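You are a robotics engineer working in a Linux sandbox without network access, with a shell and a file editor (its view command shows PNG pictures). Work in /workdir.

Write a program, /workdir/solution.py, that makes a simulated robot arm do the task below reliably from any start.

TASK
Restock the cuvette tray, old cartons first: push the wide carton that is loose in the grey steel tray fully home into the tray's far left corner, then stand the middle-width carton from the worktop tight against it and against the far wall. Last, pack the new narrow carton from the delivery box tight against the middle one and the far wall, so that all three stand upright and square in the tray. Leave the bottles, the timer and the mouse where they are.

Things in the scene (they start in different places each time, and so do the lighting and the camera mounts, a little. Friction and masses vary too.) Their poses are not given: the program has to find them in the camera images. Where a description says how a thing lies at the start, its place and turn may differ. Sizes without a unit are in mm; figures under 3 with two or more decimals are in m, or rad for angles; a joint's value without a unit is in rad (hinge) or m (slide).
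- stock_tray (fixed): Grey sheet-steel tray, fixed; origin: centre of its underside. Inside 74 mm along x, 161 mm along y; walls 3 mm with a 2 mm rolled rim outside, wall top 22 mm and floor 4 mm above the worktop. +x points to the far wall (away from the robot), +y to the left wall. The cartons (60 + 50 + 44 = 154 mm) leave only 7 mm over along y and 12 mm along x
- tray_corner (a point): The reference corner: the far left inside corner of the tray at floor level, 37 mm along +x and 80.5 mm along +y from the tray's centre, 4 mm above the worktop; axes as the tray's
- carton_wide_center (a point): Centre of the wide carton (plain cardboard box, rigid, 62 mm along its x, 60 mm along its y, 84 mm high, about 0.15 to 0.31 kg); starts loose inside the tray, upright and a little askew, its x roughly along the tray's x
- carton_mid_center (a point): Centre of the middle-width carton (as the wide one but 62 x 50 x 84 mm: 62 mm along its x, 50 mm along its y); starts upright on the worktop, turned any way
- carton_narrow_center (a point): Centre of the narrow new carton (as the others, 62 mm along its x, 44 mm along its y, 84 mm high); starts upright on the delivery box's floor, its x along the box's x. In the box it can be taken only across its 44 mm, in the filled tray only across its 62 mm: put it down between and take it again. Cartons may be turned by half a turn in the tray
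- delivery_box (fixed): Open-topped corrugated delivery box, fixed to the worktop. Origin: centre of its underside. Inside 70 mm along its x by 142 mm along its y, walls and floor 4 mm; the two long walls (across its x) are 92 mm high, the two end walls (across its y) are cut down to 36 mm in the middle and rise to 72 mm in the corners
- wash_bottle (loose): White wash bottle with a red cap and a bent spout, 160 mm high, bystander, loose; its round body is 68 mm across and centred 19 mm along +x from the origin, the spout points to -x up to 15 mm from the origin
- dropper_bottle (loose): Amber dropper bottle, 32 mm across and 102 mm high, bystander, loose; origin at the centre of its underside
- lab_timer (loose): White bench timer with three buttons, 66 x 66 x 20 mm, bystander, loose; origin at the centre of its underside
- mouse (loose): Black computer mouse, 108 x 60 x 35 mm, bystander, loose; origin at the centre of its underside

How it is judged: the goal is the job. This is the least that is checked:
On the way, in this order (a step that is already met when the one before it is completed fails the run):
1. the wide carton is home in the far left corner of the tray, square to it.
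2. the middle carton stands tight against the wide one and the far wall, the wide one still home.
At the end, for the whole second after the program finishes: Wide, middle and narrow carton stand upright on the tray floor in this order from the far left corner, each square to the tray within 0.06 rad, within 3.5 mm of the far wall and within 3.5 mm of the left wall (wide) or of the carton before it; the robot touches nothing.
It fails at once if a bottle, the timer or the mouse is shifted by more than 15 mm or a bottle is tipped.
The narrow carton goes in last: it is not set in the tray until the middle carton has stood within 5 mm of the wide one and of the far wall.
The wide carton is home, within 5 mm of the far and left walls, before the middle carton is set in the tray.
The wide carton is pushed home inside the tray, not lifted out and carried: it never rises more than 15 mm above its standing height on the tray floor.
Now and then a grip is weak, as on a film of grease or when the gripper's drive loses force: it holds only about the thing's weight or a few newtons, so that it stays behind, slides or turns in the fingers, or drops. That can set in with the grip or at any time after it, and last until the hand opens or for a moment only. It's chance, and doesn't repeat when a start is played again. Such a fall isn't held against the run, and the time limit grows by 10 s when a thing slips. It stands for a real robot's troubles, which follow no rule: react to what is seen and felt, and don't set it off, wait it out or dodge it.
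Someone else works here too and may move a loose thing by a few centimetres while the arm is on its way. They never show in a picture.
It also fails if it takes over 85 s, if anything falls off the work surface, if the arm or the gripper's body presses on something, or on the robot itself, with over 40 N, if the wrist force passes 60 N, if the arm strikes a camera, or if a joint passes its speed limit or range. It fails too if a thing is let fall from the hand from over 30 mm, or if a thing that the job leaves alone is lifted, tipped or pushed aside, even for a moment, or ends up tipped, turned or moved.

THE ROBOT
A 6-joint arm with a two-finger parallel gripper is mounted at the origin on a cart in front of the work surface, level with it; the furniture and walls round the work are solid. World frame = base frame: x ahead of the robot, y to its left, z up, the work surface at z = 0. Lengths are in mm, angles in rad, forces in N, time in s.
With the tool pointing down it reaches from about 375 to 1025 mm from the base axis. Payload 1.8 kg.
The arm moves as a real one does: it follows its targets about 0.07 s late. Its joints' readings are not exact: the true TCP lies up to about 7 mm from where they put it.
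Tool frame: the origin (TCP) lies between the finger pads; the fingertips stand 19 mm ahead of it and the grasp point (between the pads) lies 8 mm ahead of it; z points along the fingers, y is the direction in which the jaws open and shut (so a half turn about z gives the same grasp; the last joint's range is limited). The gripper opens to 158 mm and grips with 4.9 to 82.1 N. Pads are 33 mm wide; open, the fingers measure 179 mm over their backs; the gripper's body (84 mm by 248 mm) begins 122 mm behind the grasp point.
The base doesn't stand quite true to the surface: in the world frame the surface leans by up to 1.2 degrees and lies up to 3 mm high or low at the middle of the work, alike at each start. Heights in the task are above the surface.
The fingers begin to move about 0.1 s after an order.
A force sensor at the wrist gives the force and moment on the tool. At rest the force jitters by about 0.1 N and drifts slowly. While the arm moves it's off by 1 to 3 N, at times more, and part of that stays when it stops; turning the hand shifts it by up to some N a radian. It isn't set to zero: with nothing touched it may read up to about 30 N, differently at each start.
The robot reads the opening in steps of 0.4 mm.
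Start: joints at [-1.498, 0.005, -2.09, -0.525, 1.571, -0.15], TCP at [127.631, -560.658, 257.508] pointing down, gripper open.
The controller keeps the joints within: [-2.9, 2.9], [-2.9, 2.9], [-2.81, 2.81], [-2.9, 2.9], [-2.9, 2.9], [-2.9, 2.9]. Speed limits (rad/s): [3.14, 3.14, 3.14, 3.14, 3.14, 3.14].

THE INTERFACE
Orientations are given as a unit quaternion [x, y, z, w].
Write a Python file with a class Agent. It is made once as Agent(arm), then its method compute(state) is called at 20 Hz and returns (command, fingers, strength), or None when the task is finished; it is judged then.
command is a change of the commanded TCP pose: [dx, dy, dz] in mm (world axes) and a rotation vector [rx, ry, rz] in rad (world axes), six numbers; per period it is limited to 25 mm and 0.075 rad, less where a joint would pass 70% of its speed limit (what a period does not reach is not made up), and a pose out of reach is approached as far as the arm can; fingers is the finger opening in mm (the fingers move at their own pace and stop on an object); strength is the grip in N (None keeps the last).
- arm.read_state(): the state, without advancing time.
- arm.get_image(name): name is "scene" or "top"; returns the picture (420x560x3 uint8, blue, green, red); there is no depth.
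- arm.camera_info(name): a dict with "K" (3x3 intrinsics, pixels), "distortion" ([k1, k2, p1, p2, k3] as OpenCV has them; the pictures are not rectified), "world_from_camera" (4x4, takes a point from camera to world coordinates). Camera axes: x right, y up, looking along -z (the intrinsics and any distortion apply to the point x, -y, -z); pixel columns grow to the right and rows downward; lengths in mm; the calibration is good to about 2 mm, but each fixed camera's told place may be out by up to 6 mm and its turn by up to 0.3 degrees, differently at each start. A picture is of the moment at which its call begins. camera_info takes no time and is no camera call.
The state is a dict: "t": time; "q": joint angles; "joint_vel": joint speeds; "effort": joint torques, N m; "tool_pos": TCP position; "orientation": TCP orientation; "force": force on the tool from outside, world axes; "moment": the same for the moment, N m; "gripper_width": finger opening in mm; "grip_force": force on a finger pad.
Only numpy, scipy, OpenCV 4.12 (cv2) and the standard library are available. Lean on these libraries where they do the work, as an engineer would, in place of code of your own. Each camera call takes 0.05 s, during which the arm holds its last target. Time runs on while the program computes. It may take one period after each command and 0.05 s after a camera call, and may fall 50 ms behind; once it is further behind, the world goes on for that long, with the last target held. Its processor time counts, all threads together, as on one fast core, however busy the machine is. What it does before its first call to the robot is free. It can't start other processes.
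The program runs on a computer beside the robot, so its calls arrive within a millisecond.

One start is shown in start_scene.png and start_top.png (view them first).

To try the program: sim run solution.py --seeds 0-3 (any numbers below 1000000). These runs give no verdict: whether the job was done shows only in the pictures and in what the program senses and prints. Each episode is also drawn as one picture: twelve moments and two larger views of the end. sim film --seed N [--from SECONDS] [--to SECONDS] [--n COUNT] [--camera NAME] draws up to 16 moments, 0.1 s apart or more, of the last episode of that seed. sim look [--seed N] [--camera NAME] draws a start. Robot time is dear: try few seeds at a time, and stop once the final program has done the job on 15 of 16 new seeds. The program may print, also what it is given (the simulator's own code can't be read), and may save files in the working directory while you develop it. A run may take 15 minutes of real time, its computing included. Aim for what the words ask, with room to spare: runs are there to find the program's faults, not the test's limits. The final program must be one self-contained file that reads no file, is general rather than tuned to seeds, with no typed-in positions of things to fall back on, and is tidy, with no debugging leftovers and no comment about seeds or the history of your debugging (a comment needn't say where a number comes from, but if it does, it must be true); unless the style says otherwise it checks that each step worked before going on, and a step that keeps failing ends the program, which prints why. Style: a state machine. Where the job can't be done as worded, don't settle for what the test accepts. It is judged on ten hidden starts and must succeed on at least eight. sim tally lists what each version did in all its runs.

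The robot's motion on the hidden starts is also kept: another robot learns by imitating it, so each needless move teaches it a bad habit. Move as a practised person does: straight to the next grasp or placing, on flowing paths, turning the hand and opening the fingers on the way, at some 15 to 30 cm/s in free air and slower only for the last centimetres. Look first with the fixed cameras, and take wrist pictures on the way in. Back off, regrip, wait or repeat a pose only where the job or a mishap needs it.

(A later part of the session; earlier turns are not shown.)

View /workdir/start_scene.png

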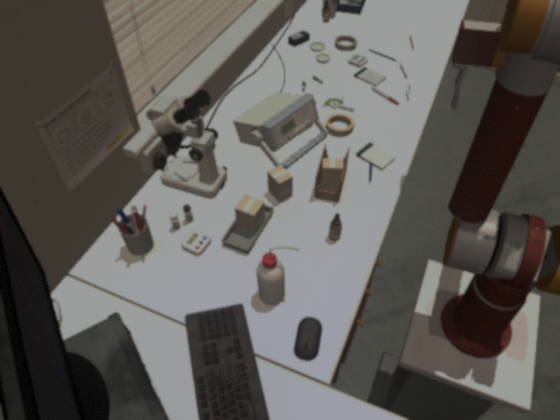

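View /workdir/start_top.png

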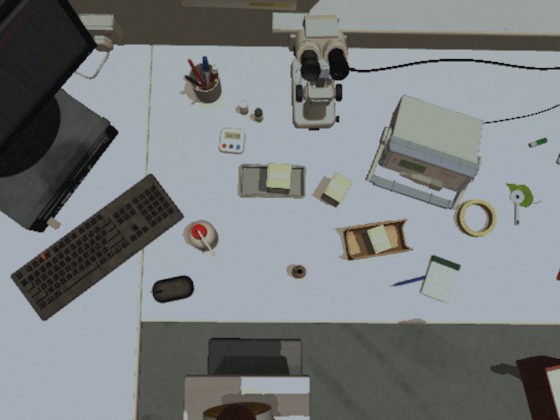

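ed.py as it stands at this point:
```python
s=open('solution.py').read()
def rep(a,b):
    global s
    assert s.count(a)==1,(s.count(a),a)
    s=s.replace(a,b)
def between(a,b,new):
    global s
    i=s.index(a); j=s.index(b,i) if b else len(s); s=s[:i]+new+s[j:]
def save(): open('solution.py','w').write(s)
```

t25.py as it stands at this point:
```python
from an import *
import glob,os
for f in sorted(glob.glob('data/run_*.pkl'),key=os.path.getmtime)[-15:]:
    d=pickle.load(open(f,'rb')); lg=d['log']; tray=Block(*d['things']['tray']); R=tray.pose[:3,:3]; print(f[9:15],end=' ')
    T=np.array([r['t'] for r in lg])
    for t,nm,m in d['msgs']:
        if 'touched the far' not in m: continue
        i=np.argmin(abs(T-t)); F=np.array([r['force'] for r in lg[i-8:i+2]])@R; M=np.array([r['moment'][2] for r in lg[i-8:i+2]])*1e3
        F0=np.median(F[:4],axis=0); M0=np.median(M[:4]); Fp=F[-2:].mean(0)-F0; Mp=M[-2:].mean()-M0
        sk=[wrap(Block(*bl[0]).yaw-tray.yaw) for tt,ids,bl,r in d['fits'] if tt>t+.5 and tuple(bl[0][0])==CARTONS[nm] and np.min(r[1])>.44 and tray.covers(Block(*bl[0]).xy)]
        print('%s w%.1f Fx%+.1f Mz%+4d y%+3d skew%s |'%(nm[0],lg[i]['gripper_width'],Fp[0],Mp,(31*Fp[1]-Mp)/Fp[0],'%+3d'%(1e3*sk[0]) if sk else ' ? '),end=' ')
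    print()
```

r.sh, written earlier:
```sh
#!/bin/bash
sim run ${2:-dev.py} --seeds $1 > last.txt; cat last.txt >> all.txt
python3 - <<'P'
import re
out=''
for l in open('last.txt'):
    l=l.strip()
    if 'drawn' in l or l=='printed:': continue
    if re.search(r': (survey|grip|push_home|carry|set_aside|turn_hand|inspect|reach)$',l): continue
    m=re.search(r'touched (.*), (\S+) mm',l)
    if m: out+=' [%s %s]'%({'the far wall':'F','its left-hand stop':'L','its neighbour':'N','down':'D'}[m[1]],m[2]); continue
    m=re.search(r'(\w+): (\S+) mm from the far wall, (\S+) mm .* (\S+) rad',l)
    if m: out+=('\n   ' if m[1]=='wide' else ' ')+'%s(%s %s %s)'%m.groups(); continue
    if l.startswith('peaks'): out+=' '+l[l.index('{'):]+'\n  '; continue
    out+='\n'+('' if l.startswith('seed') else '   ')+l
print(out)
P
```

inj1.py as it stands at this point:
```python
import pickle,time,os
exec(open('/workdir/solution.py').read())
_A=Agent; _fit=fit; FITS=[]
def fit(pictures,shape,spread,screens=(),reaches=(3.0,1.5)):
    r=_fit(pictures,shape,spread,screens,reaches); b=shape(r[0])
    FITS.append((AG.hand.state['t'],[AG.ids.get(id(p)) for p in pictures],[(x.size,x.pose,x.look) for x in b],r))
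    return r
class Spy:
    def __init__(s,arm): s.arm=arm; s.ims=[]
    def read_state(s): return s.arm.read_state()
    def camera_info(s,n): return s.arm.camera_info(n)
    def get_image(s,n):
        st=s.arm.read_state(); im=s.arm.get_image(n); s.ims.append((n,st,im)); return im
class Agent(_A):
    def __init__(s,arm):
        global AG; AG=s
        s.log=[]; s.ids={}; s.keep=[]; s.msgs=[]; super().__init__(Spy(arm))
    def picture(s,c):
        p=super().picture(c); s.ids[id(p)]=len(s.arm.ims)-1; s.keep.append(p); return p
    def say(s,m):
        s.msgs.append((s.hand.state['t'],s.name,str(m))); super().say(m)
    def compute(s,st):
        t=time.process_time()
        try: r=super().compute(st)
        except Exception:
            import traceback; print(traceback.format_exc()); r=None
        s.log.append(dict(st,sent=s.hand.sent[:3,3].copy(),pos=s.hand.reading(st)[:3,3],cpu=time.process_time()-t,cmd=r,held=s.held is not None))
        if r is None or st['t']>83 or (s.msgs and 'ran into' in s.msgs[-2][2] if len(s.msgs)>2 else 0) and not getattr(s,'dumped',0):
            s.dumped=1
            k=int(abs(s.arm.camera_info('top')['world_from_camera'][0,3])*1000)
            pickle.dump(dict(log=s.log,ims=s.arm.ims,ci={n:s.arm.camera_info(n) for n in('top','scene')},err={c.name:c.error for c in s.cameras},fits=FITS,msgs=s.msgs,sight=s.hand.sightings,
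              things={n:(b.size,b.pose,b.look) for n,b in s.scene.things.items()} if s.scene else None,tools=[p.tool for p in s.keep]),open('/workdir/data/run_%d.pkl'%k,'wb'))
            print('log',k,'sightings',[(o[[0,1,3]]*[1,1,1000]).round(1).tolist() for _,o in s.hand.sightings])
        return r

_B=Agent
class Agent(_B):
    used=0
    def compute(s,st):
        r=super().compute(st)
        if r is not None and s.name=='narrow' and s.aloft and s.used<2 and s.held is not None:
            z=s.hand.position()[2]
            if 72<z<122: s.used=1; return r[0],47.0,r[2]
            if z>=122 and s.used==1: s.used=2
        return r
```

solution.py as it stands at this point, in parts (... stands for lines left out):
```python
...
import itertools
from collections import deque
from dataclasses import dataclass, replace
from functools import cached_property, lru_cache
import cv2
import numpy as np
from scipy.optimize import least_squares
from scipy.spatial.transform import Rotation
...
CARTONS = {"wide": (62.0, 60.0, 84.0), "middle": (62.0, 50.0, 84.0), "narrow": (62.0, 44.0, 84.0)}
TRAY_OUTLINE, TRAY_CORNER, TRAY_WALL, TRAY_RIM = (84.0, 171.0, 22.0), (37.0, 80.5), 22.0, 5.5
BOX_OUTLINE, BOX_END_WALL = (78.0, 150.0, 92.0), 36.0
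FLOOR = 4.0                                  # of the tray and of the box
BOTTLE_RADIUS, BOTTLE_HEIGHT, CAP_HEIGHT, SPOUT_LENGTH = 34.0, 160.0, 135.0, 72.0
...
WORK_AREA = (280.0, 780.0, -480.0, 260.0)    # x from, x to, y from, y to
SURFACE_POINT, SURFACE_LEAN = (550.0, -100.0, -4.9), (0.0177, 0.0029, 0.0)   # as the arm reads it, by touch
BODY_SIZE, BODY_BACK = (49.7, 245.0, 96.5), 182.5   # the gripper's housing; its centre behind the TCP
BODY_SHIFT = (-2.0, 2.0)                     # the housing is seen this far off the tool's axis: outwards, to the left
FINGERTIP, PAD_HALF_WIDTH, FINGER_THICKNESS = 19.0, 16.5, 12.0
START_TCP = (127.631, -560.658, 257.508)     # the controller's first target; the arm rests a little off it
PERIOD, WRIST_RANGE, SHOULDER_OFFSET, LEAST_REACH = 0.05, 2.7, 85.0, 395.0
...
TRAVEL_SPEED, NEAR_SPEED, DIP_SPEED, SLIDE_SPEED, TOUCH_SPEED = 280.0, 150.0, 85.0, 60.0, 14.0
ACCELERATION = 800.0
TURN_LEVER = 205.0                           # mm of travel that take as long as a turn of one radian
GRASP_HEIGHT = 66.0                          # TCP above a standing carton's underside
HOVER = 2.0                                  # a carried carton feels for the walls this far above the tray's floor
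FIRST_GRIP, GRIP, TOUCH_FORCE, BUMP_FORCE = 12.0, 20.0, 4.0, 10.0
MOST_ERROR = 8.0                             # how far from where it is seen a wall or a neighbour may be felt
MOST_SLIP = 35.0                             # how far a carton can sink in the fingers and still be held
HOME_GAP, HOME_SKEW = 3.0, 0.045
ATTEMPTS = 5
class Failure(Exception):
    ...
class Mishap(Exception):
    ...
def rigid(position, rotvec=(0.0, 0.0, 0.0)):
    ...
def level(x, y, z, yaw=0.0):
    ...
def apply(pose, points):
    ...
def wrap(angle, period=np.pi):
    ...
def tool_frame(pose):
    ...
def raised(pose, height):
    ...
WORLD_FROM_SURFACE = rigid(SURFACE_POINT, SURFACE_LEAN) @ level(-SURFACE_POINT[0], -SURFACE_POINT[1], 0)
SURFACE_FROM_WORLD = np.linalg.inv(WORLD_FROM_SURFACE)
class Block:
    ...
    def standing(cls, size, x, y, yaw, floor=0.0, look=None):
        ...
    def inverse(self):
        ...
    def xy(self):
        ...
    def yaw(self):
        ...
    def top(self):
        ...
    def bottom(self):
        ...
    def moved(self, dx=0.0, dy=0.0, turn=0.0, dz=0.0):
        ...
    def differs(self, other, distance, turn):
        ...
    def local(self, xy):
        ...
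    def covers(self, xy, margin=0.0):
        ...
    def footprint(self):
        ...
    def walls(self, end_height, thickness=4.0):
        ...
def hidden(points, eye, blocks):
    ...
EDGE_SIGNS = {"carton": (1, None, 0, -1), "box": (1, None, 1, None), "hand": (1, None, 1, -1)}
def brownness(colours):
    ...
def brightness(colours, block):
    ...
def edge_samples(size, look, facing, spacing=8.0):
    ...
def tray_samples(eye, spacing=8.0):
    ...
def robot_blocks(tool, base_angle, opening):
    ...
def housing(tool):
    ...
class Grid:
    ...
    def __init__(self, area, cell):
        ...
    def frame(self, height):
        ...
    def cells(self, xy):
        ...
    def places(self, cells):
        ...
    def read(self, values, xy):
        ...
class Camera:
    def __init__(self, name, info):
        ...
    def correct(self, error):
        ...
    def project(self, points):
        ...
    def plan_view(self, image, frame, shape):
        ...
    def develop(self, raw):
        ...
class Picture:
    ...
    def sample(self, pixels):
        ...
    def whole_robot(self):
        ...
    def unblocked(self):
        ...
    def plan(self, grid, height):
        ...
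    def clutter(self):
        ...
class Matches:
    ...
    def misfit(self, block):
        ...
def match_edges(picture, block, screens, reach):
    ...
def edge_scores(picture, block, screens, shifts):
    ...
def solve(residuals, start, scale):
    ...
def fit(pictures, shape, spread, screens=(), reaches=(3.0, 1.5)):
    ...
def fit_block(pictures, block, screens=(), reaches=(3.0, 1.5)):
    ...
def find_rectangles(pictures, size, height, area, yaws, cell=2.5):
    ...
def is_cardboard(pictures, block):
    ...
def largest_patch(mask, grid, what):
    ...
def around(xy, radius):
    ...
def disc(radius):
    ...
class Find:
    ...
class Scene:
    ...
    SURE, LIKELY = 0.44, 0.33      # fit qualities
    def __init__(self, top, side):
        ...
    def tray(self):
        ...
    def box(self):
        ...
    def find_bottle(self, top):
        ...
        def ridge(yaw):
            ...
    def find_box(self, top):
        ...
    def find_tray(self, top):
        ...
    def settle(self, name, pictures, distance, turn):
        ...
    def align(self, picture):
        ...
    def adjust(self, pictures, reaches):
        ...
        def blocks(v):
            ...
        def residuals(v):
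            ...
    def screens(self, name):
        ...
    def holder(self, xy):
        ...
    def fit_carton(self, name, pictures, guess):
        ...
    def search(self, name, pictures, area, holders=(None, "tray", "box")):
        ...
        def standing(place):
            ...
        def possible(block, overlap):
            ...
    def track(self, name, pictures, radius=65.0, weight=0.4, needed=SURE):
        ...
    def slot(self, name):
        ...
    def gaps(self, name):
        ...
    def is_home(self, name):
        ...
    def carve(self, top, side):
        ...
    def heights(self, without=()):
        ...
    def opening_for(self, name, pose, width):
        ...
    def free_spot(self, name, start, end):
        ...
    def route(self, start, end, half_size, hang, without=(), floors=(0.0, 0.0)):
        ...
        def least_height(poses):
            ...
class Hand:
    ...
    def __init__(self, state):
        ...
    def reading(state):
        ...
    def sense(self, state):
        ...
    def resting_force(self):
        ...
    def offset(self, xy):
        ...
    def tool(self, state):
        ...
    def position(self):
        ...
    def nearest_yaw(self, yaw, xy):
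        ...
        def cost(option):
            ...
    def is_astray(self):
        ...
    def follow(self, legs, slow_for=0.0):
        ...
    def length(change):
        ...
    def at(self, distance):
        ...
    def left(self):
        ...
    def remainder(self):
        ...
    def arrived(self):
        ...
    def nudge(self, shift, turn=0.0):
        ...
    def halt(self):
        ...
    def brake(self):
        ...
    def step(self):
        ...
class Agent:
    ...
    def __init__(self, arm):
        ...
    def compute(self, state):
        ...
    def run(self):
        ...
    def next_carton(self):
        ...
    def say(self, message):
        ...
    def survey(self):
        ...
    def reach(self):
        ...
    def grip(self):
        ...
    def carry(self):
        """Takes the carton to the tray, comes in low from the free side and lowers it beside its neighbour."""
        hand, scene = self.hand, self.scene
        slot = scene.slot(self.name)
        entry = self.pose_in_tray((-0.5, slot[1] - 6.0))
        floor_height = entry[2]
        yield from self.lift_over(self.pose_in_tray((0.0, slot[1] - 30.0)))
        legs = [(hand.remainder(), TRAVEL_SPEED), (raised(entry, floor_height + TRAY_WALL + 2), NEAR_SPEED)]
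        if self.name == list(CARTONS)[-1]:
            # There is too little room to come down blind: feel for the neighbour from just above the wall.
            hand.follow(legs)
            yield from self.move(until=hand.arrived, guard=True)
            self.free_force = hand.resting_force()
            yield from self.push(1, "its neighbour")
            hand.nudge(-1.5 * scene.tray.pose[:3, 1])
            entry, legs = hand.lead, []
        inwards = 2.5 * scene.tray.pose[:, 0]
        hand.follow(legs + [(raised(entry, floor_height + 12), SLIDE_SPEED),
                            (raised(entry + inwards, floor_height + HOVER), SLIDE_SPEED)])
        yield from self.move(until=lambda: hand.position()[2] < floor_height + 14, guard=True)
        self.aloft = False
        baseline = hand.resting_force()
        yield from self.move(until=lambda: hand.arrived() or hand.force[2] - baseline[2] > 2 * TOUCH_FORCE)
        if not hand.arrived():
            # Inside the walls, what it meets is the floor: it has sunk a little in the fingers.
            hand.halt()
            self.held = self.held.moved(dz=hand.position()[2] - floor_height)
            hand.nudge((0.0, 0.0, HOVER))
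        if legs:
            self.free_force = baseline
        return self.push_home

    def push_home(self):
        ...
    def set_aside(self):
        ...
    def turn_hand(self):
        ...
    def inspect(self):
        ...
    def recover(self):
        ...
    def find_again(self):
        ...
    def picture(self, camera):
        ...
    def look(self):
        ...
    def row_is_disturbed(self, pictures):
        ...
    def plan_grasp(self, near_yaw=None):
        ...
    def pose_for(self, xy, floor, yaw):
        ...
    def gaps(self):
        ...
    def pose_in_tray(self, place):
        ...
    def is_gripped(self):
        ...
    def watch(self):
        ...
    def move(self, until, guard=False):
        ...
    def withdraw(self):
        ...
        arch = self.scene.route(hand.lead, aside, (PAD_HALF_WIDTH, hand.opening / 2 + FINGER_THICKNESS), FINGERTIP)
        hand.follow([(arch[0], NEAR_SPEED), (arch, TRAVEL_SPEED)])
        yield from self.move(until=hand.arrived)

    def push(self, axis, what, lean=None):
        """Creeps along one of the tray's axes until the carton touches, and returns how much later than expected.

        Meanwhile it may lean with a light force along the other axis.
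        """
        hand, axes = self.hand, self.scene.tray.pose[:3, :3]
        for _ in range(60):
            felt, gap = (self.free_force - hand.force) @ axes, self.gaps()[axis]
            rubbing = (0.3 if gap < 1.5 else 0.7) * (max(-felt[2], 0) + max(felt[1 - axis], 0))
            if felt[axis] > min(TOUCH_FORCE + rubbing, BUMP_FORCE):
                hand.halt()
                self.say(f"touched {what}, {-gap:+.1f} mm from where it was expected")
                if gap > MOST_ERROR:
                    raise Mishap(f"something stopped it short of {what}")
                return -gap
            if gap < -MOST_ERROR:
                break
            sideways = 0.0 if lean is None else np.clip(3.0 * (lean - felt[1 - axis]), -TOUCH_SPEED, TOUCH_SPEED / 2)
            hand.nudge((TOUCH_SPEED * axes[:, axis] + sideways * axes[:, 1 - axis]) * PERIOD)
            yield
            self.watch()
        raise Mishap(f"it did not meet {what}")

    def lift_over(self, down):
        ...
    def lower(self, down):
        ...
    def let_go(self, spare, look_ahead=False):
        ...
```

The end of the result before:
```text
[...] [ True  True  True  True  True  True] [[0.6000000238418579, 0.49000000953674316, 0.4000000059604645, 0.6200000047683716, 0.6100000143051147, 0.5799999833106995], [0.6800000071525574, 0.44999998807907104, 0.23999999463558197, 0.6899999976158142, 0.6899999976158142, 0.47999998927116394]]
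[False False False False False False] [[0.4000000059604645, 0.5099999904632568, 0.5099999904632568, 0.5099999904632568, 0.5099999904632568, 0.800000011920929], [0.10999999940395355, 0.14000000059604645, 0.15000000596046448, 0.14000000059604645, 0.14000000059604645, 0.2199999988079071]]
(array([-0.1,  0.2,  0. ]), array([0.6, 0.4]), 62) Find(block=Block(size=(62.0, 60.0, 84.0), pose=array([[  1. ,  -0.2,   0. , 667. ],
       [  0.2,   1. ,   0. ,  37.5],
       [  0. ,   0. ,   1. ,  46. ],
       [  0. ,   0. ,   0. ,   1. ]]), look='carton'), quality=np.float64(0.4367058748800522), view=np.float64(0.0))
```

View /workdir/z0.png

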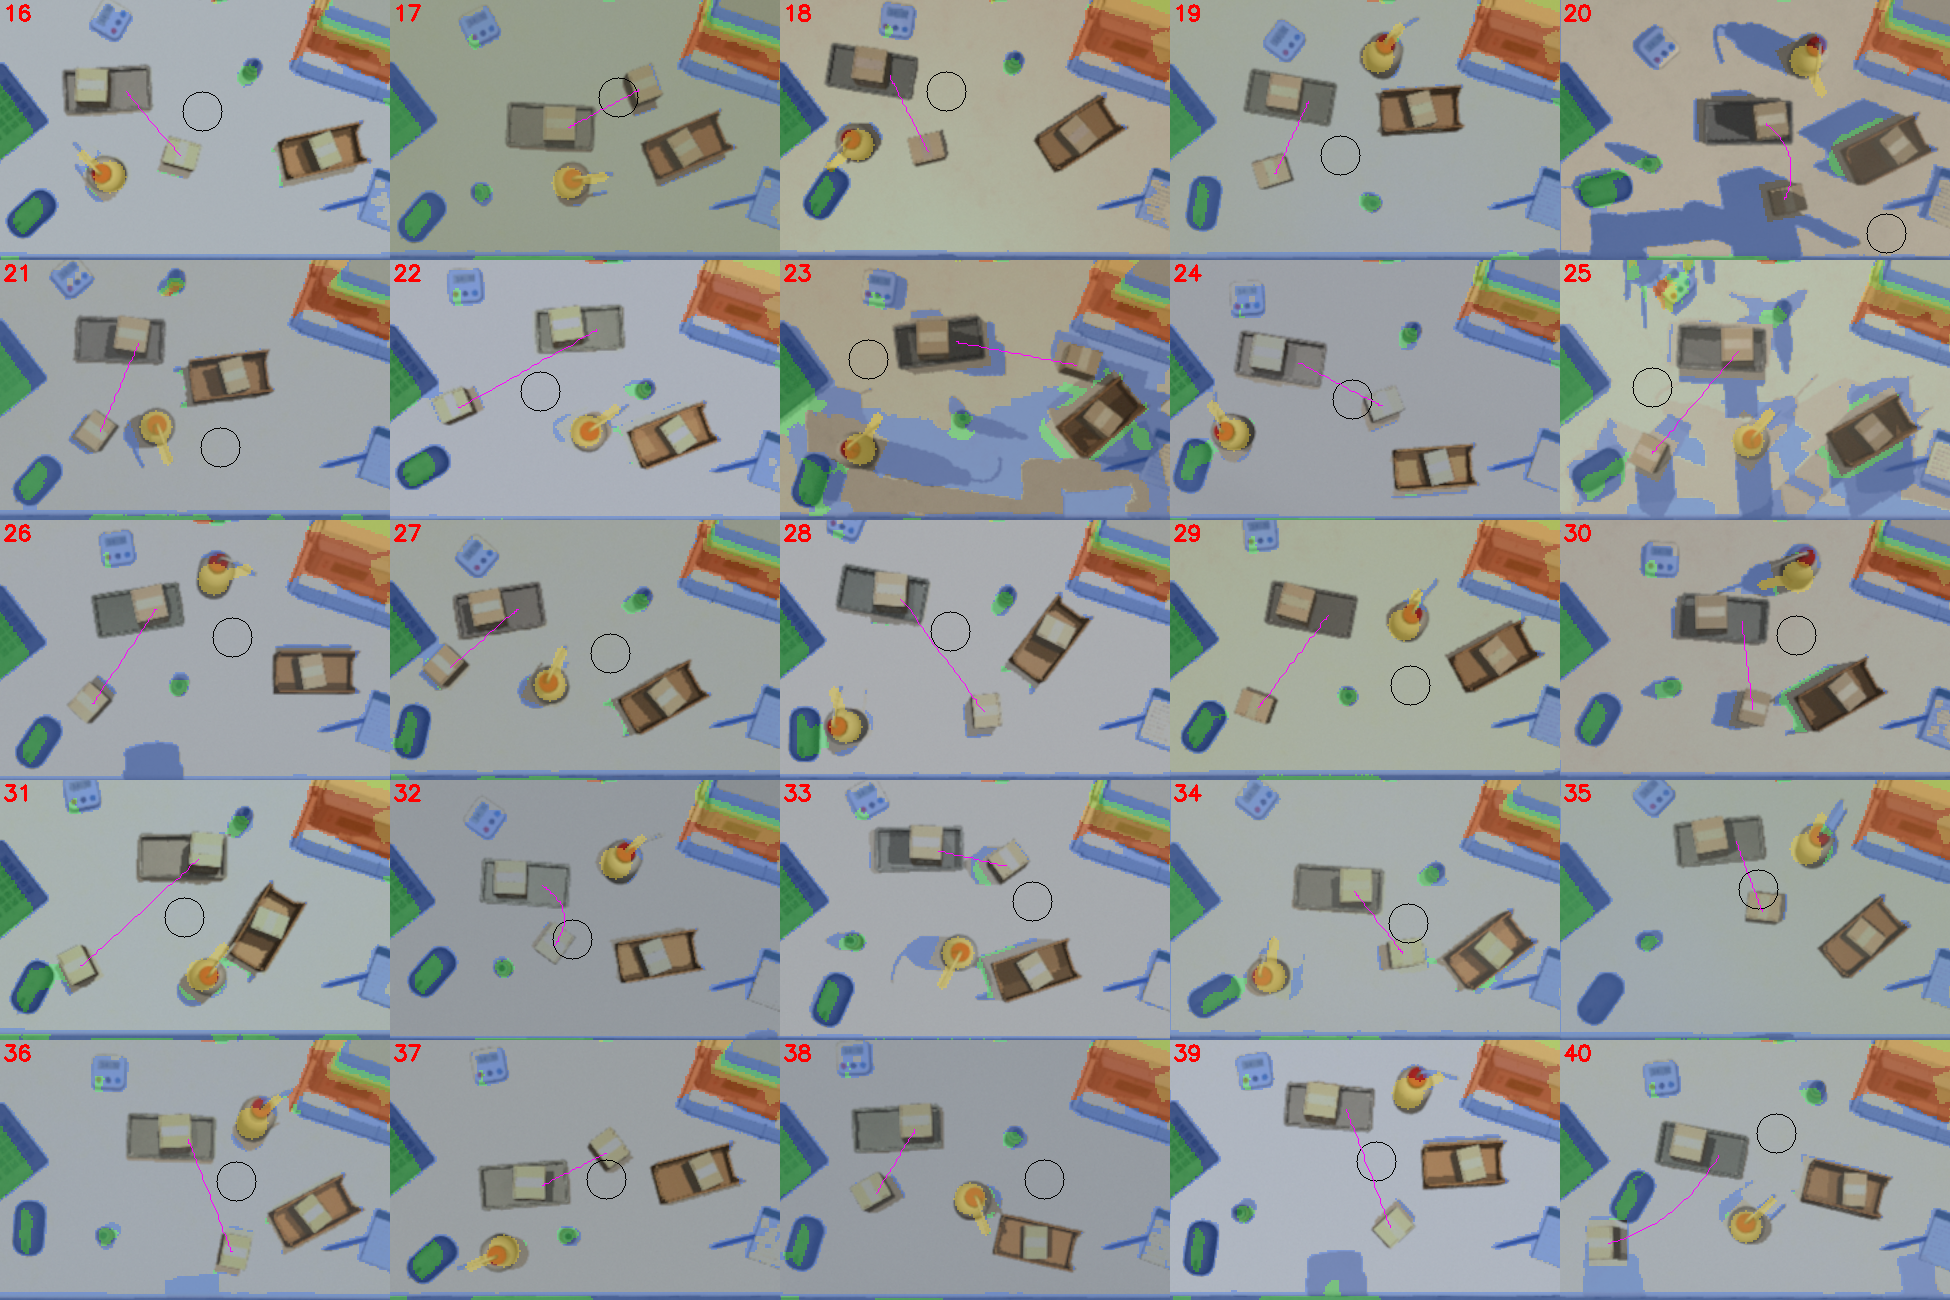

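```bash
cd /workdir && ./r.sh 20,53,40
```

```bash
cd /workdir && ./r.sh 26 inj3.py
```

```text

seed 20: ran (31.5 s, 0.65 s of it while the program computed) {'wrist_N': 11.97, 'joint_speed': 0.44}; upsets: ['carton_mid was moved 26 mm at 2.1 s']
   [F -2.3] [L +4.2] [F -0.3] [L +1.0] [D -0.2] [N +0.8] [F +0.1] [L +2.5]
   wide(0.7 -0.0 0.017) middle(0.2 0.1 -0.019) narrow(0.0 0.0 0.000)
   log 422013 sightings [[3.7, -12.2, -10.7], [2.5, -10.2, -16.1], [4.2, -12.1, -19.3]]
seed 53: ran (32.59 s, 0.64 s of it while the program computed) {'wrist_N': 17.54, 'joint_speed': 0.58}
   [F +1.8] [L +0.1] [F -0.5] [L -0.9] [D +0.3] [N -0.7] [F +0.8] [L -0.7]
   wide(-1.2 -0.6 0.009) middle(-1.4 1.1 0.012) narrow(-1.2 -0.3 0.009)
   log 394722 sightings [[6.7, -2.6, -8.5], [7.0, -3.3, -10.0], [4.9, -4.1, -8.5]]
seed 40: ran (37.32 s, 0.57 s of it while the program computed) {'wrist_N': 22.15, 'joint_speed': 0.43}
   [F -1.0] [L +0.2] [F +0.2] [L +2.0] [D +0.7] [N -0.5] [F -3.8] [L +0.4]
   30.1 s  narrow: the narrow carton is not home: gaps 3.1 and -0.3 mm, skew 0.007 [F +3.8] [L +0.5]
   wide(-0.0 -0.2 -0.003) middle(-0.3 0.4 0.001) narrow(-0.3 0.1 0.014)
   log 386383 sightings [[3.0, -3.0, -17.4], [6.5, -2.1, -18.3], [2.9, -2.5, -6.7], [3.0, -2.7, -17.3]]
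   3 run
```

```text

seed 26: ran (15.37 s, 0.62 s of it while the program computed) {'wrist_N': 14.47, 'joint_speed': 0.43}
   [F -0.1] [L +0.4]
   INJECT drop 11.7083 [460.66338395  64.65625027 160.25672027]
   12.2 s  middle: it slipped out of the fingers
   12.2 s  middle: recover
   12.5 s  middle: find_again
   13.9 s  middle: giving up: cannot find the middle carton standing
   log 394499 sightings [[0.9, -2.0, -12.5], [3.1, 2.4, -6.1]]
   1 run
```

```bash
cd /workdir && sim film --seed 26 --from 11.6 --to 13.9 --n 4 --camera scene; python3 an.py 386383 t 26.3 28.6; python3 an.py 422013 t 5.2 8.2
```

```bash
cd /workdir && ls -t pics | head -2
```

```text
picture: /workdir/pics/part_7_26.png
26.32 [561.2 -66.4  92.9] [ 0.4 -1.7  0.9] [0. 0. 0.] [0. 0. 0.] w61.9 g20.0 cpu0 
26.37 [561.3 -65.7  92.9] [ 0.6 -2.4  1.2] [ 0.2 -0.7  0.5] [-10.   1.  -0.] w61.9 g20.0 cpu1 
26.42 [561.5 -65.1  92.9] [ 0.5 -2.1  1.1] [0.4 0.3 0.7] [-1. -0.  1.] w61.9 g20.0 cpu0 
26.47 [561.6 -64.4  92.9] [ 0.3 -1.9  0.8] [0.5 0.5 0.3] [ 2.  7. -1.] w61.9 g20.0 cpu0 
26.52 [561.7 -63.7  92.9] [ 0.4 -1.9  0.9] [ 0.4  0.3 -0.1] [-2.  3.  0.] w61.9 g20.0 cpu0 
26.57 [561.8 -63.   92.9] [ 0.5 -1.9  1.1] [ 0.6 -0.4  0.3] [-3.  0.  0.] w61.9 g20.0 cpu0 
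26.62 [562.  -62.3  92.9] [ 0.4 -1.8  0.8] [0.1 0.4 0.1] [ 1. -1. -0.] w61.9 g20.0 cpu0 
26.67 [562.1 -61.6  92.9] [-0.  -1.7  0.4] [0.5 0.4 0. ] [-1.  5.  0.] w61.9 g20.0 cpu0 
26.72 [562.2 -60.9  92.9] [-0.2 -2.1  0.3] [-0.3 -0.3  0.5] [-25.  20.   1.] w61.9 g20.0 cpu0 
26.77 [562.3 -60.2  92.9] [-0.2 -2.7  0.3] [-0.3 -1.1  1. ] [-48.  23.   1.] w61.9 g20.0 cpu0 
26.82 [562.5 -59.5  92.9] [-0.3 -3.1  0.3] [-0.2 -1.8  1.2] [-71.  28.   0.] w61.9 g20.0 cpu0 
26.87 [562.6 -58.9  92.9] [-0.4 -3.6  0.3] [-0.6 -2.4  1.8] [-98.  33.   1.] w61.9 g20.0 cpu0 
26.92 [562.7 -58.2  92.9] [-0.5 -4.2  0.4] [-1.  -3.4  2.1] [-122.   44.    2.] w61.9 g20.0 cpu0 
26.97 [561.9 -63.7  93. ] [0.3 1.5 0.3] [-1.6 -4.6  2.6] [-152.   51.    3.] w61.9 g20.0 cpu1 ['touched its neighbour, -0.5 mm from where it was expected']
27.02 [561.9 -63.7  92. ] [0.3 1.6 1.4] [-1.3 -5.4  2.4] [-183.   56.    2.] w61.9 g20.0 cpu0 
27.07 [561.9 -63.7  90.2] [0.3 1.4 3.1] [-0.9 -4.4  1.8] [-144.   48.   -1.] w61.9 g20.0 cpu0 
27.12 [561.9 -63.7  87.7] [0.6 1.  5.1] [-1.7 -4.3  2.7] [-117.   54.   -1.] w61.9 g20.0 cpu1 
27.17 [561.8 -63.9  84.8] [1.  1.3 6.9] [-1.8 -3.9  4. ] [-157.   53.   -8.] w61.9 g20.0 cpu0 
27.22 [561.9 -64.1  81.8] [1.4 1.3 7.9] [-1.8 -3.8  3.4] [-146.   38.   -8.] w61.9 g20.0 cpu0 
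27.27 [562.3 -64.1  78.9] [1.  1.4 7.7] [-0.5 -4.   3.2] [-163.   18.  -11.] w61.9 g20.0 cpu0 
27.32 [562.8 -64.2  76. ] [0.1 1.5 7.1] [-1.5 -4.7  2.3] [-156.   25.  -10.] w61.9 g20.0 cpu0 
27.37 [563.4 -64.4  73.6] [-0.7  1.6  5.9] [-1.3 -4.6  1.9] [-152.   28.   -9.] w61.9 g20.0 cpu0 
27.42 [563.8 -64.4  72. ] [-1.   1.6  4.2] [-0.8 -3.7  1.4] [-148.   33.   -8.] w61.9 g20.0 cpu0 
27.47 [564.3 -62.2  75.7] [-0.7  0.1 -2. ] [-5.1 -0.3 14.9] [-39. 193.  -6.] w61.9 g20.0 cpu0 ['push_home']
27.52 [564.1 -61.2  73.5] [ 0.6 -0.8  0. ] [-11.   -0.3  29. ] [ -2. 434.   2.] w61.9 g20.1 cpu0 ['touched the far wall, -3.8 mm from where it was expected']
27.57 [564.  -60.4  73.5] [ 0.7 -1.6  0. ] [-4.8 -1.6 15.3] [-40. 194.   7.] w61.9 g20.1 cpu0 
27.62 [563.8 -59.7  73.5] [ 0.9 -2.3  0. ] [-5.  -1.7 15.2] [-52. 210.  13.] w61.9 g20.1 cpu0 
27.67 [563.6 -59.   73.5] [ 1.  -3.1  0. ] [-4.7 -1.5 14.2] [-54. 182.  14.] w61.9 g20.0 cpu0 
27.72 [563.5 -58.2  73.5] [ 1.1 -3.8  0. ] [-4.2 -1.8 13.7] [-56. 174.  16.] w61.9 g20.0 cpu0 
27.77 [563.5 -57.5  73.5] [ 1.1 -4.5  0.1] [-3.7 -3.1 12.7] [-88. 157.  18.] w61.9 g20.0 cpu0 
27.82 [563.6 -56.8  73.5] [ 1.1 -5.2  0.1] [-3.6 -3.9 12.5] [-106.  144.   21.] w61.9 g20.0 cpu0 
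27.87 [563.7 -56.1  73.5] [ 0.9 -5.8  0.1] [-3.3 -4.7 11.6] [-137.  126.   21.] w61.9 g20.0 cpu0 
27.92 [563.9 -55.5  73.5] [ 0.8 -6.5  0.1] [-3.2 -6.  11. ] [-161.  117.   24.] w61.9 g20.0 cpu0 
27.97 [564.6 -62.1  73.6] [0.  0.3 0. ] [-2.8 -7.  10.3] [-187.  106.   21.] w61.9 g20.0 cpu0 ['touched its left-hand stop, +0.4 mm from where it was expected']
28.02 [564.5 -62.7  73.5] [0.1 0.9 0.1] [-2.7 -7.7  9.7] [-209.   95.   23.] w61.9 g20.0 cpu0 
28.07 [564.4 -63.3  73.4] [0.3 1.4 0.2] [-3.4 -3.5 11.3] [-121.  126.   17.] w61.9 g20.0 cpu0 
28.12 [564.3 -63.9  73.3] [0.5 1.9 0.3] [-4.9 -1.3 14.8] [-25. 197.   2.] w61.9 g20.1 cpu0 
28.17 [564.2 -64.3  73.2] [0.6 2.3 0.4] [-2.9 -2.  12.2] [-76. 137.  -4.] w61.9 g20.0 cpu0 
28.22 [564.2 -64.3  73.2] [0.6 2.3 0.4] [-3.5 -1.1 13.9] [-35. 163.  -3.] w61.9 g20.0 cpu0 
28.27 [564.2 -64.3  73.2] [0.6 2.4 0.4] [-3.1 -1.1 12.7] [-51. 145. -12.] w61.9 g20.0 cpu0 
28.32 [564.2 -64.3  73.5] [ 0.3  4.8 -1.1] [1.1 1.5 1.8] [  8. -10.  -1.] w68.4 g0.0 cpu3 ['inspect']
28.37 [564.2 -64.3  74.6] [-1.   5.3 -3.2] [-1.4  2.1  0.9] [17. 16.  1.] w77.0 g0.0 cpu0 
28.42 [564.2 -64.3  77. ] [-0.   4.2 -4.9] [0.4 0.2 2.1] [-5. -3. -0.] w80.3 g0.0 cpu0 
28.47 [564.2 -64.3  81.2] [ 0.5  3.6 -8.3] [1.2 0.1 2.8] [-11. -10.   0.] w81.4 g0.0 cpu0 
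28.52 [564.2 -64.3  86.9] [ -1.6   4.  -14.5] [0.9 0.9 1. ] [ 0. -4. -1.] w81.7 g0.0 cpu0 
28.57 [564.2 -64.3  93.7] [ -4.5   3.9 -20. ] [-1.9  1.1 -0.6] [-1. 15.  0.] w82.1 g0.0 cpu0 
5.22 [547.7 -99.9  70.1] [-1.  -5.7 -1. ] [0. 0. 0.] [0. 0. 0.] w61.9 g20.0 cpu0 
5.28 [547.9 -96.9  70.1] [-1.1 -5.5 -1.1] [ 0.5  0.3 -1.7] [ 4. -0. -1.] w61.9 g20.0 cpu0 
5.33 [548.  -93.9  70.1] [-1.1 -5.5 -1. ] [ 0.5 -0.7 -1.6] [ 8. -1.  0.] w61.9 g20.0 cpu0 
5.38 [548.1 -90.9  70.1] [-1.1 -5.4 -1.1] [-0.2 -0.5 -3.2] [11. -0. -0.] w61.9 g20.0 cpu0 
5.42 [548.2 -87.9  70.1] [-1.1 -5.4 -1. ] [-0.8  0.8 -3.4] [17. -3. -0.] w61.9 g20.0 cpu0 
5.47 [548.3 -84.9  70.1] [-1.2 -5.4 -1. ] [-0.8  0.6 -2.9] [22. -4. -1.] w61.9 g20.0 cpu0 
5.53 [548.4 -81.9  70.1] [-1.1 -5.4 -1. ] [-0.5  1.1 -3.6] [25. -4. -2.] w61.9 g20.0 cpu0 
5.58 [548.5 -78.9  70.1] [-1.  -5.4 -0.9] [-0.3  1.3 -3.9] [31. -5. -2.] w61.9 g20.0 cpu0 
5.62 [548.6 -75.9  70.2] [-0.9 -5.5 -0.8] [-0.2  1.  -3.3] [29. -4. -2.] w61.9 g20.0 cpu0 
5.67 [548.7 -72.9  70.2] [-0.8 -5.6 -0.6] [-0.8  0.8 -3.5] [28. -5. -2.] w61.9 g20.0 cpu0 
5.72 [548.8 -69.9  70.2] [-0.5 -5.7 -0.4] [-0.5  1.2 -3.8] [29. -4. -2.] w61.9 g20.0 cpu0 
5.78 [548.9 -66.9  70.2] [-0.4 -5.8 -0.3] [ 0.2  1.1 -2.5] [29. -5. -1.] w61.9 g20.0 cpu0 
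5.83 [549.1 -63.9  70.2] [-0.3 -5.8 -0.2] [ 0.6  1.5 -4.2] [28. -5. -2.] w61.9 g20.0 cpu0 
5.88 [549.2 -60.9  70.2] [-0.3 -5.9 -0.2] [ 0.5  1.6 -3.6] [29. -5. -2.] w61.9 g20.0 cpu0 
5.92 [549.3 -57.9  70.2] [-0.2 -6.  -0.1] [ 0.6 -0.  -4.3] [29. -6. -3.] w61.9 g20.0 cpu0 
5.97 [549.4 -54.9  70.2] [-0.2 -6.  -0.1] [ 0.   1.  -3.5] [30. -5. -2.] w61.9 g20.0 cpu0 
6.03 [549.5 -52.2  70.2] [-0.2 -5.8 -0. ] [-0.6  0.4 -4.3] [29. -4. -2.] w61.9 g20.0 cpu0 
6.08 [549.6 -50.1  70.2] [-0.1 -4.8 -0.1] [ 0.2  0.9 -4.3] [30. -5. -4.] w61.9 g20.0 cpu0 
6.12 [549.6 -48.9  70.2] [-0.1 -3.2 -0. ] [ 0.2  2.  -4.1] [34. -5. -3.] w61.9 g20.0 cpu0 
6.17 [550.3 -48.9  70.2] [-0.7 -0.8 -0. ] [ 0.5  1.6 -3.3] [40. -5. -3.] w61.9 g20.0 cpu0 
6.22 [551.  -48.8  70.2] [-1.4  0.6 -0. ] [ 0.3  2.1 -3.5] [40. -3. -3.] w61.9 g20.0 cpu1 
6.28 [551.7 -48.8  70.2] [-2.   0.9 -0.1] [ 0.3  1.9 -3.8] [40. -7. -3.] w61.9 g20.0 cpu0 
6.33 [552.4 -48.8  70.2] [-2.8  0.5 -0. ] [ 0.   0.8 -3.5] [26. -3. -5.] w61.9 g20.0 cpu0 
6.38 [553.1 -48.8  70.2] [-3.5  0.4 -0. ] [-0.3  0.9 -3.8] [27. -1. -4.] w61.9 g20.0 cpu0 
6.42 [553.8 -48.8  70.2] [-3.7  0.5  0.2] [-1.9  2.2 -2.6] [ 52.  73. -10.] w61.9 g20.0 cpu0 
6.47 [549.9 -48.   70.6] [ 0.5 -0.7  0. ] [-5.6  1.3 -2.5] [ 54. 165. -11.] w61.9 g20.0 cpu0 ['touched the far wall, -2.3 mm from where it was expected']
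6.53 [549.2 -47.3  70.6] [ 1.3 -1.7 -0.2] [-6.3  1.6 -2.6] [ 45. 214. -12.] w61.9 g20.0 cpu0 
6.58 [549.2 -46.6  70.6] [ 1.3 -2.4 -0.2] [-2.8  0.3 -5.3] [23. 97. -9.] w61.9 g20.0 cpu0 
6.62 [549.2 -45.9  70.6] [ 0.9 -2.9  0.1] [-1.7  0.4 -3.8] [10. 45. -6.] w61.9 g20.0 cpu0 
6.67 [549.3 -45.2  70.6] [ 0.8 -2.8  0. ] [-1.4  0.7 -3.9] [ 10.  53. -10.] w61.9 g20.0 cpu0 
6.72 [549.4 -44.5  70.6] [ 0.7 -2.6 -0.1] [-1.7  1.  -4.3] [19. 45. -8.] w61.9 g20.0 cpu0 
6.78 [549.4 -43.8  70.6] [ 0.7 -2.7 -0.1] [-2.   0.8 -3.9] [  9.  63. -10.] w61.9 g20.0 cpu0 
6.83 [549.5 -43.1  70.6] [ 0.6 -2.7 -0.1] [-1.6  0.4 -4.1] [ 8. 47. -9.] w61.9 g20.0 cpu1 
6.88 [549.7 -42.4  70.6] [ 0.4 -2.2 -0.3] [-1.2  1.1 -3.5] [22. 32. -9.] w61.9 g20.0 cpu0 
6.92 [549.8 -41.7  70.6] [ 0.2 -2.4 -0.2] [-1.  0. -4.] [ 1. 23. -8.] w61.9 g20.0 cpu0 
6.97 [550.  -41.   70.6] [ 0.  -2.7 -0.1] [-1.3 -0.9 -3.6] [-9. 33. -9.] w61.9 g20.0 cpu1 
7.03 [550.1 -40.3  70.6] [-0.1 -2.7  0. ] [-1.3 -0.5 -3.2] [-13.  41. -11.] w61.9 g20.0 cpu0 
7.08 [550.2 -39.6  70.6] [-0.1 -2.9  0.1] [-1.7 -0.9 -3.3] [-29.  55. -11.] w61.9 g20.0 cpu0 
7.12 [550.2 -38.9  70.6] [-0.1 -3.2  0.2] [-2.  -1.8 -2.6] [-44.  70. -11.] w61.9 g20.0 cpu0 
7.17 [550.2 -38.2  70.6] [ 0.  -3.5  0.3] [-2.4 -2.  -1.6] [-59.  91. -11.] w61.9 g20.0 cpu1 
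7.22 [550.  -37.5  70.6] [ 0.2 -3.7  0.4] [-2.9 -2.6 -1. ] [-70. 111. -12.] w61.9 g20.0 cpu0 
7.28 [549.9 -36.8  70.6] [ 0.3 -3.8  0.4] [-2.9 -3.  -1.3] [-90.  87. -12.] w61.9 g20.0 cpu0 
7.33 [550.2 -40.6  71. ] [-0.   0.2  0.2] [-1.5 -4.4 -3.3] [-129.   45.  -11.] w61.9 g20.0 cpu0 ['touched its left-hand stop, +4.2 mm from where it was expected']
7.38 [550.2 -41.1  70.6] [-0.1  0.8  0.6] [-0.3 -4.7 -4.8] [-156.    8.  -11.] w61.9 g20.0 cpu0 
7.42 [550.3 -41.7  70.1] [-0.1  1.4  1. ] [-0.2 -4.1 -4.5] [-136.   11.  -12.] w61.9 g20.0 cpu0 
7.47 [550.3 -42.3  69.6] [-0.   1.9  1.5] [-0.9 -3.7 -3.2] [-107.   32.  -20.] w61.9 g20.0 cpu0 
7.53 [550.3 -42.7  69.3] [-0.1  2.4  1.8] [-0.5 -3.8 -4.1] [-122.   25.  -25.] w61.9 g20.0 cpu0 
7.58 [550.3 -42.9  69.2] [-0.1  2.4  1.9] [-1.4 -3.5 -3.1] [-106.   51.  -25.] w61.9 g20.0 cpu64 
7.72 [550.3 -42.9  69.5] [2.7 6.4 3.2] [ 0.7  3.7 -0.2] [ 58. -13.  -3.] w77.0 g0.0 cpu3 ['reach']
7.78 [550.3 -42.9  70.6] [2.3 4.8 1.6] [ 0.2  0.9 -0.8] [22. -7. -4.] w80.3 g0.0 cpu0 
7.83 [550.3 -42.9  73. ] [ 1.5  4.1 -1.5] [ 0.1  1.3 -2. ] [22. -0. -3.] w81.4 g0.0 cpu0 
7.88 [550.3 -42.9  77.2] [ 1.5  3.6 -5.4] [-0.5  2.1 -1.6] [31.  2. -4.] w81.7 g0.0 cpu0 
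7.92 [550.3 -42.9  82.9] [  1.5   2.6 -10.6] [ 1.3  1.8 -1.7] [ 28. -27.  -4.] w82.1 g0.0 cpu0 
7.97 [550.3 -42.9  89.8] [ -1.8   2.  -16.6] [-0.3  1.  -2.4] [18.  1. -4.] w82.1 g0.0 cpu0 
8.03 [550.3 -42.9  97.2] [ -4.1   2.6 -20.6] [-0.6  1.6 -3.9] [32.  7. -4.] w82.1 g0.0 cpu0 
8.07 [550.3 -42.9 104.7] [ -3.6   2.3 -21. ] [ 0.2  1.3 -1.3] [30. -2. -3.] w82.1 g0.0 cpu0 
8.12 [550.1 -43.  112. ] [ -2.    1.8 -19.9] [-0.   0.7 -0.5] [ 24. -10.  -4.] w82.1 g0.0 cpu0 
8.18 [549.1 -43.6 118.7] [ -0.3   2.4 -18.4] [ 1.6  1.6 -0.5] [ 27. -10.  -5.] w82.1 g0.0 cpu0
```

```text
part_7_26.png
film_105_26.png
```

View /workdir/pics/film_105_26.png

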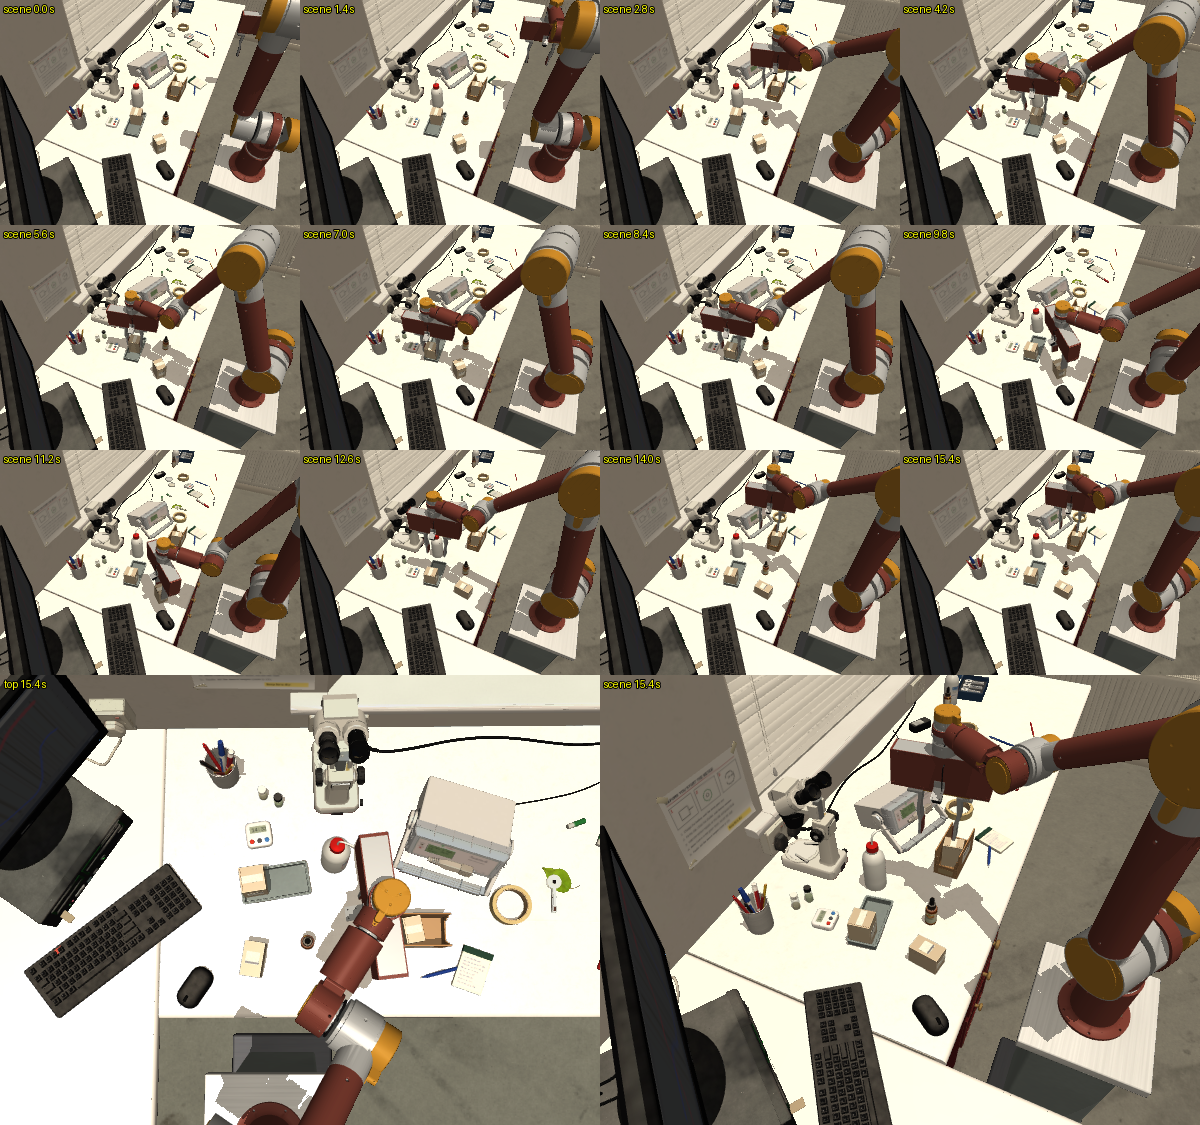

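```bash
cd /workdir && cat > e40.py <<'E'
from ed import *
rep("""            hand.nudge((0.0, 0.0, HOVER))
""","""            hand.nudge((0.0, 0.0, HOVER))
            yield
            yield
""")
rep("""        Meanwhile it may lean with a light force along the other axis.
""","""        Meanwhile it rises if the carton drags on the floor, and it may lean lightly along the other axis.
""")
rep("""            hand.nudge((TOUCH_SPEED * axes[:, axis] + sideways * axes[:, 1 - axis]) * PERIOD)
""","""            upwards = np.clip(-felt[2] - TOUCH_FORCE, 0, TOUCH_SPEED)
            hand.nudge(axes[:, [axis, 1 - axis, 2]] @ (TOUCH_SPEED, sideways, upwards) * PERIOD)
""")
save()
E
python3 e40.py; python3 - <<'E'
s=open('/workdir/dev.py').read()
open('/workdir/inj4.py','w').write(s+'''
_B=Agent
class Agent(_B):
    todo={('middle',0):4.0,('narrow',0):6.0}
    def plan_grasp(s,*a):
        p,o=super().plan_grasp(*a)
        if s.name!='wide' and s.grasp_axis==0 and not s.mishaps[s.name]: p[3]+=0.07 if s.name=='narrow' else -0.07
        return p,o
    def grip(s):
        d=s.todo.pop((s.name,s.grasp_axis),0)
        if d:
            s.hand.follow([(raised(s.hand.lead,s.hand.lead[2]+d),60.)]); yield from s.move(until=s.hand.arrived)
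            for _ in range(3): yield
        r=yield from super().grip()
        if d:
            p=s.held.pose.copy(); p[2,3]-=d; s.held=replace(s.held,pose=p); print('INJECTED',d,s.hand.state['gripper_width'])
        return r
''')
E
./r.sh 47,63 inj4.py; sed -i 's/r\[1\])>.44/r[1])>.40/; s/\[-15:\]/[-2:]/' t25.py; python3 t25.py
```

```text

seed 47: ran (39.88 s, 0.53 s of it while the program computed) {'wrist_N': 31.63, 'joint_speed': 0.43}
  
   5.9 s  wide: it slipped out of the fingers
   5.9 s  wide: recover
   6.1 s  wide: find_again [F -1.5] [L +1.1]
   INJECTED 4.0 62.64 [F -0.1] [L -1.8]
   20.1 s  narrow: it has been moved
   21.2 s  narrow: the hand ran into something
   21.2 s  narrow: recover
   log 400999 sightings [[7.7, -5.0, -8.6], [6.6, 1.1, -20.1], [9.3, -1.8, -19.0], [6.0, -1.9, -16.0], [5.6, -1.7, -14.6]]
   21.4 s  narrow: find_again [D +0.3]
   INJECTED 6.0 61.92 [N -0.6] [F +2.0] [L -0.4]
   wide(1.0 -0.2 0.004) middle(-0.1 0.4 0.016) narrow(-0.5 0.1 0.013)
   log 400999 sightings [[7.7, -5.0, -8.6], [6.6, 1.1, -20.1], [9.3, -1.8, -19.0], [6.0, -1.9, -16.0], [5.6, -1.7, -14.6], [5.1, -7.4, -13.3]]
seed 63: ran (32.17 s, 0.57 s of it while the program computed) {'wrist_N': 20.28, 'joint_speed': 0.43}; upsets: ['carton_mid was moved 30 mm at 3.2 s']
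   [F +0.1] [L -0.6]
   INJECTED 4.0 62.64 [F -0.8] [L -3.5] [D +0.5]
   INJECTED 6.0 63.0 [N -1.8] [F +0.8] [L -0.6]
   wide(0.2 0.1 -0.006) middle(-0.2 0.8 0.021) narrow(-0.4 0.0 0.006)
   log 406349 sightings [[5.2, -10.1, -12.5], [5.0, -7.1, -19.1], [3.6, -10.6, -19.5]]
   2 run
406349 w w61.9 Fx-7.7 Mz +55 y +8 skew +5 | m w62.3 Fx-7.9 Mz -15 y -4 skew+21 | n w62.6 Fx-5.2 Mz +64 y +6 skew +5 | 
400999 w w61.9 Fx-8.3 Mz-127 y-12 skew +6 | m w62.6 Fx-6.1 Mz -91 y-16 skew+14 | n w61.9 Fx-1.9 Mz  -4 y-24 skew+12 |
```

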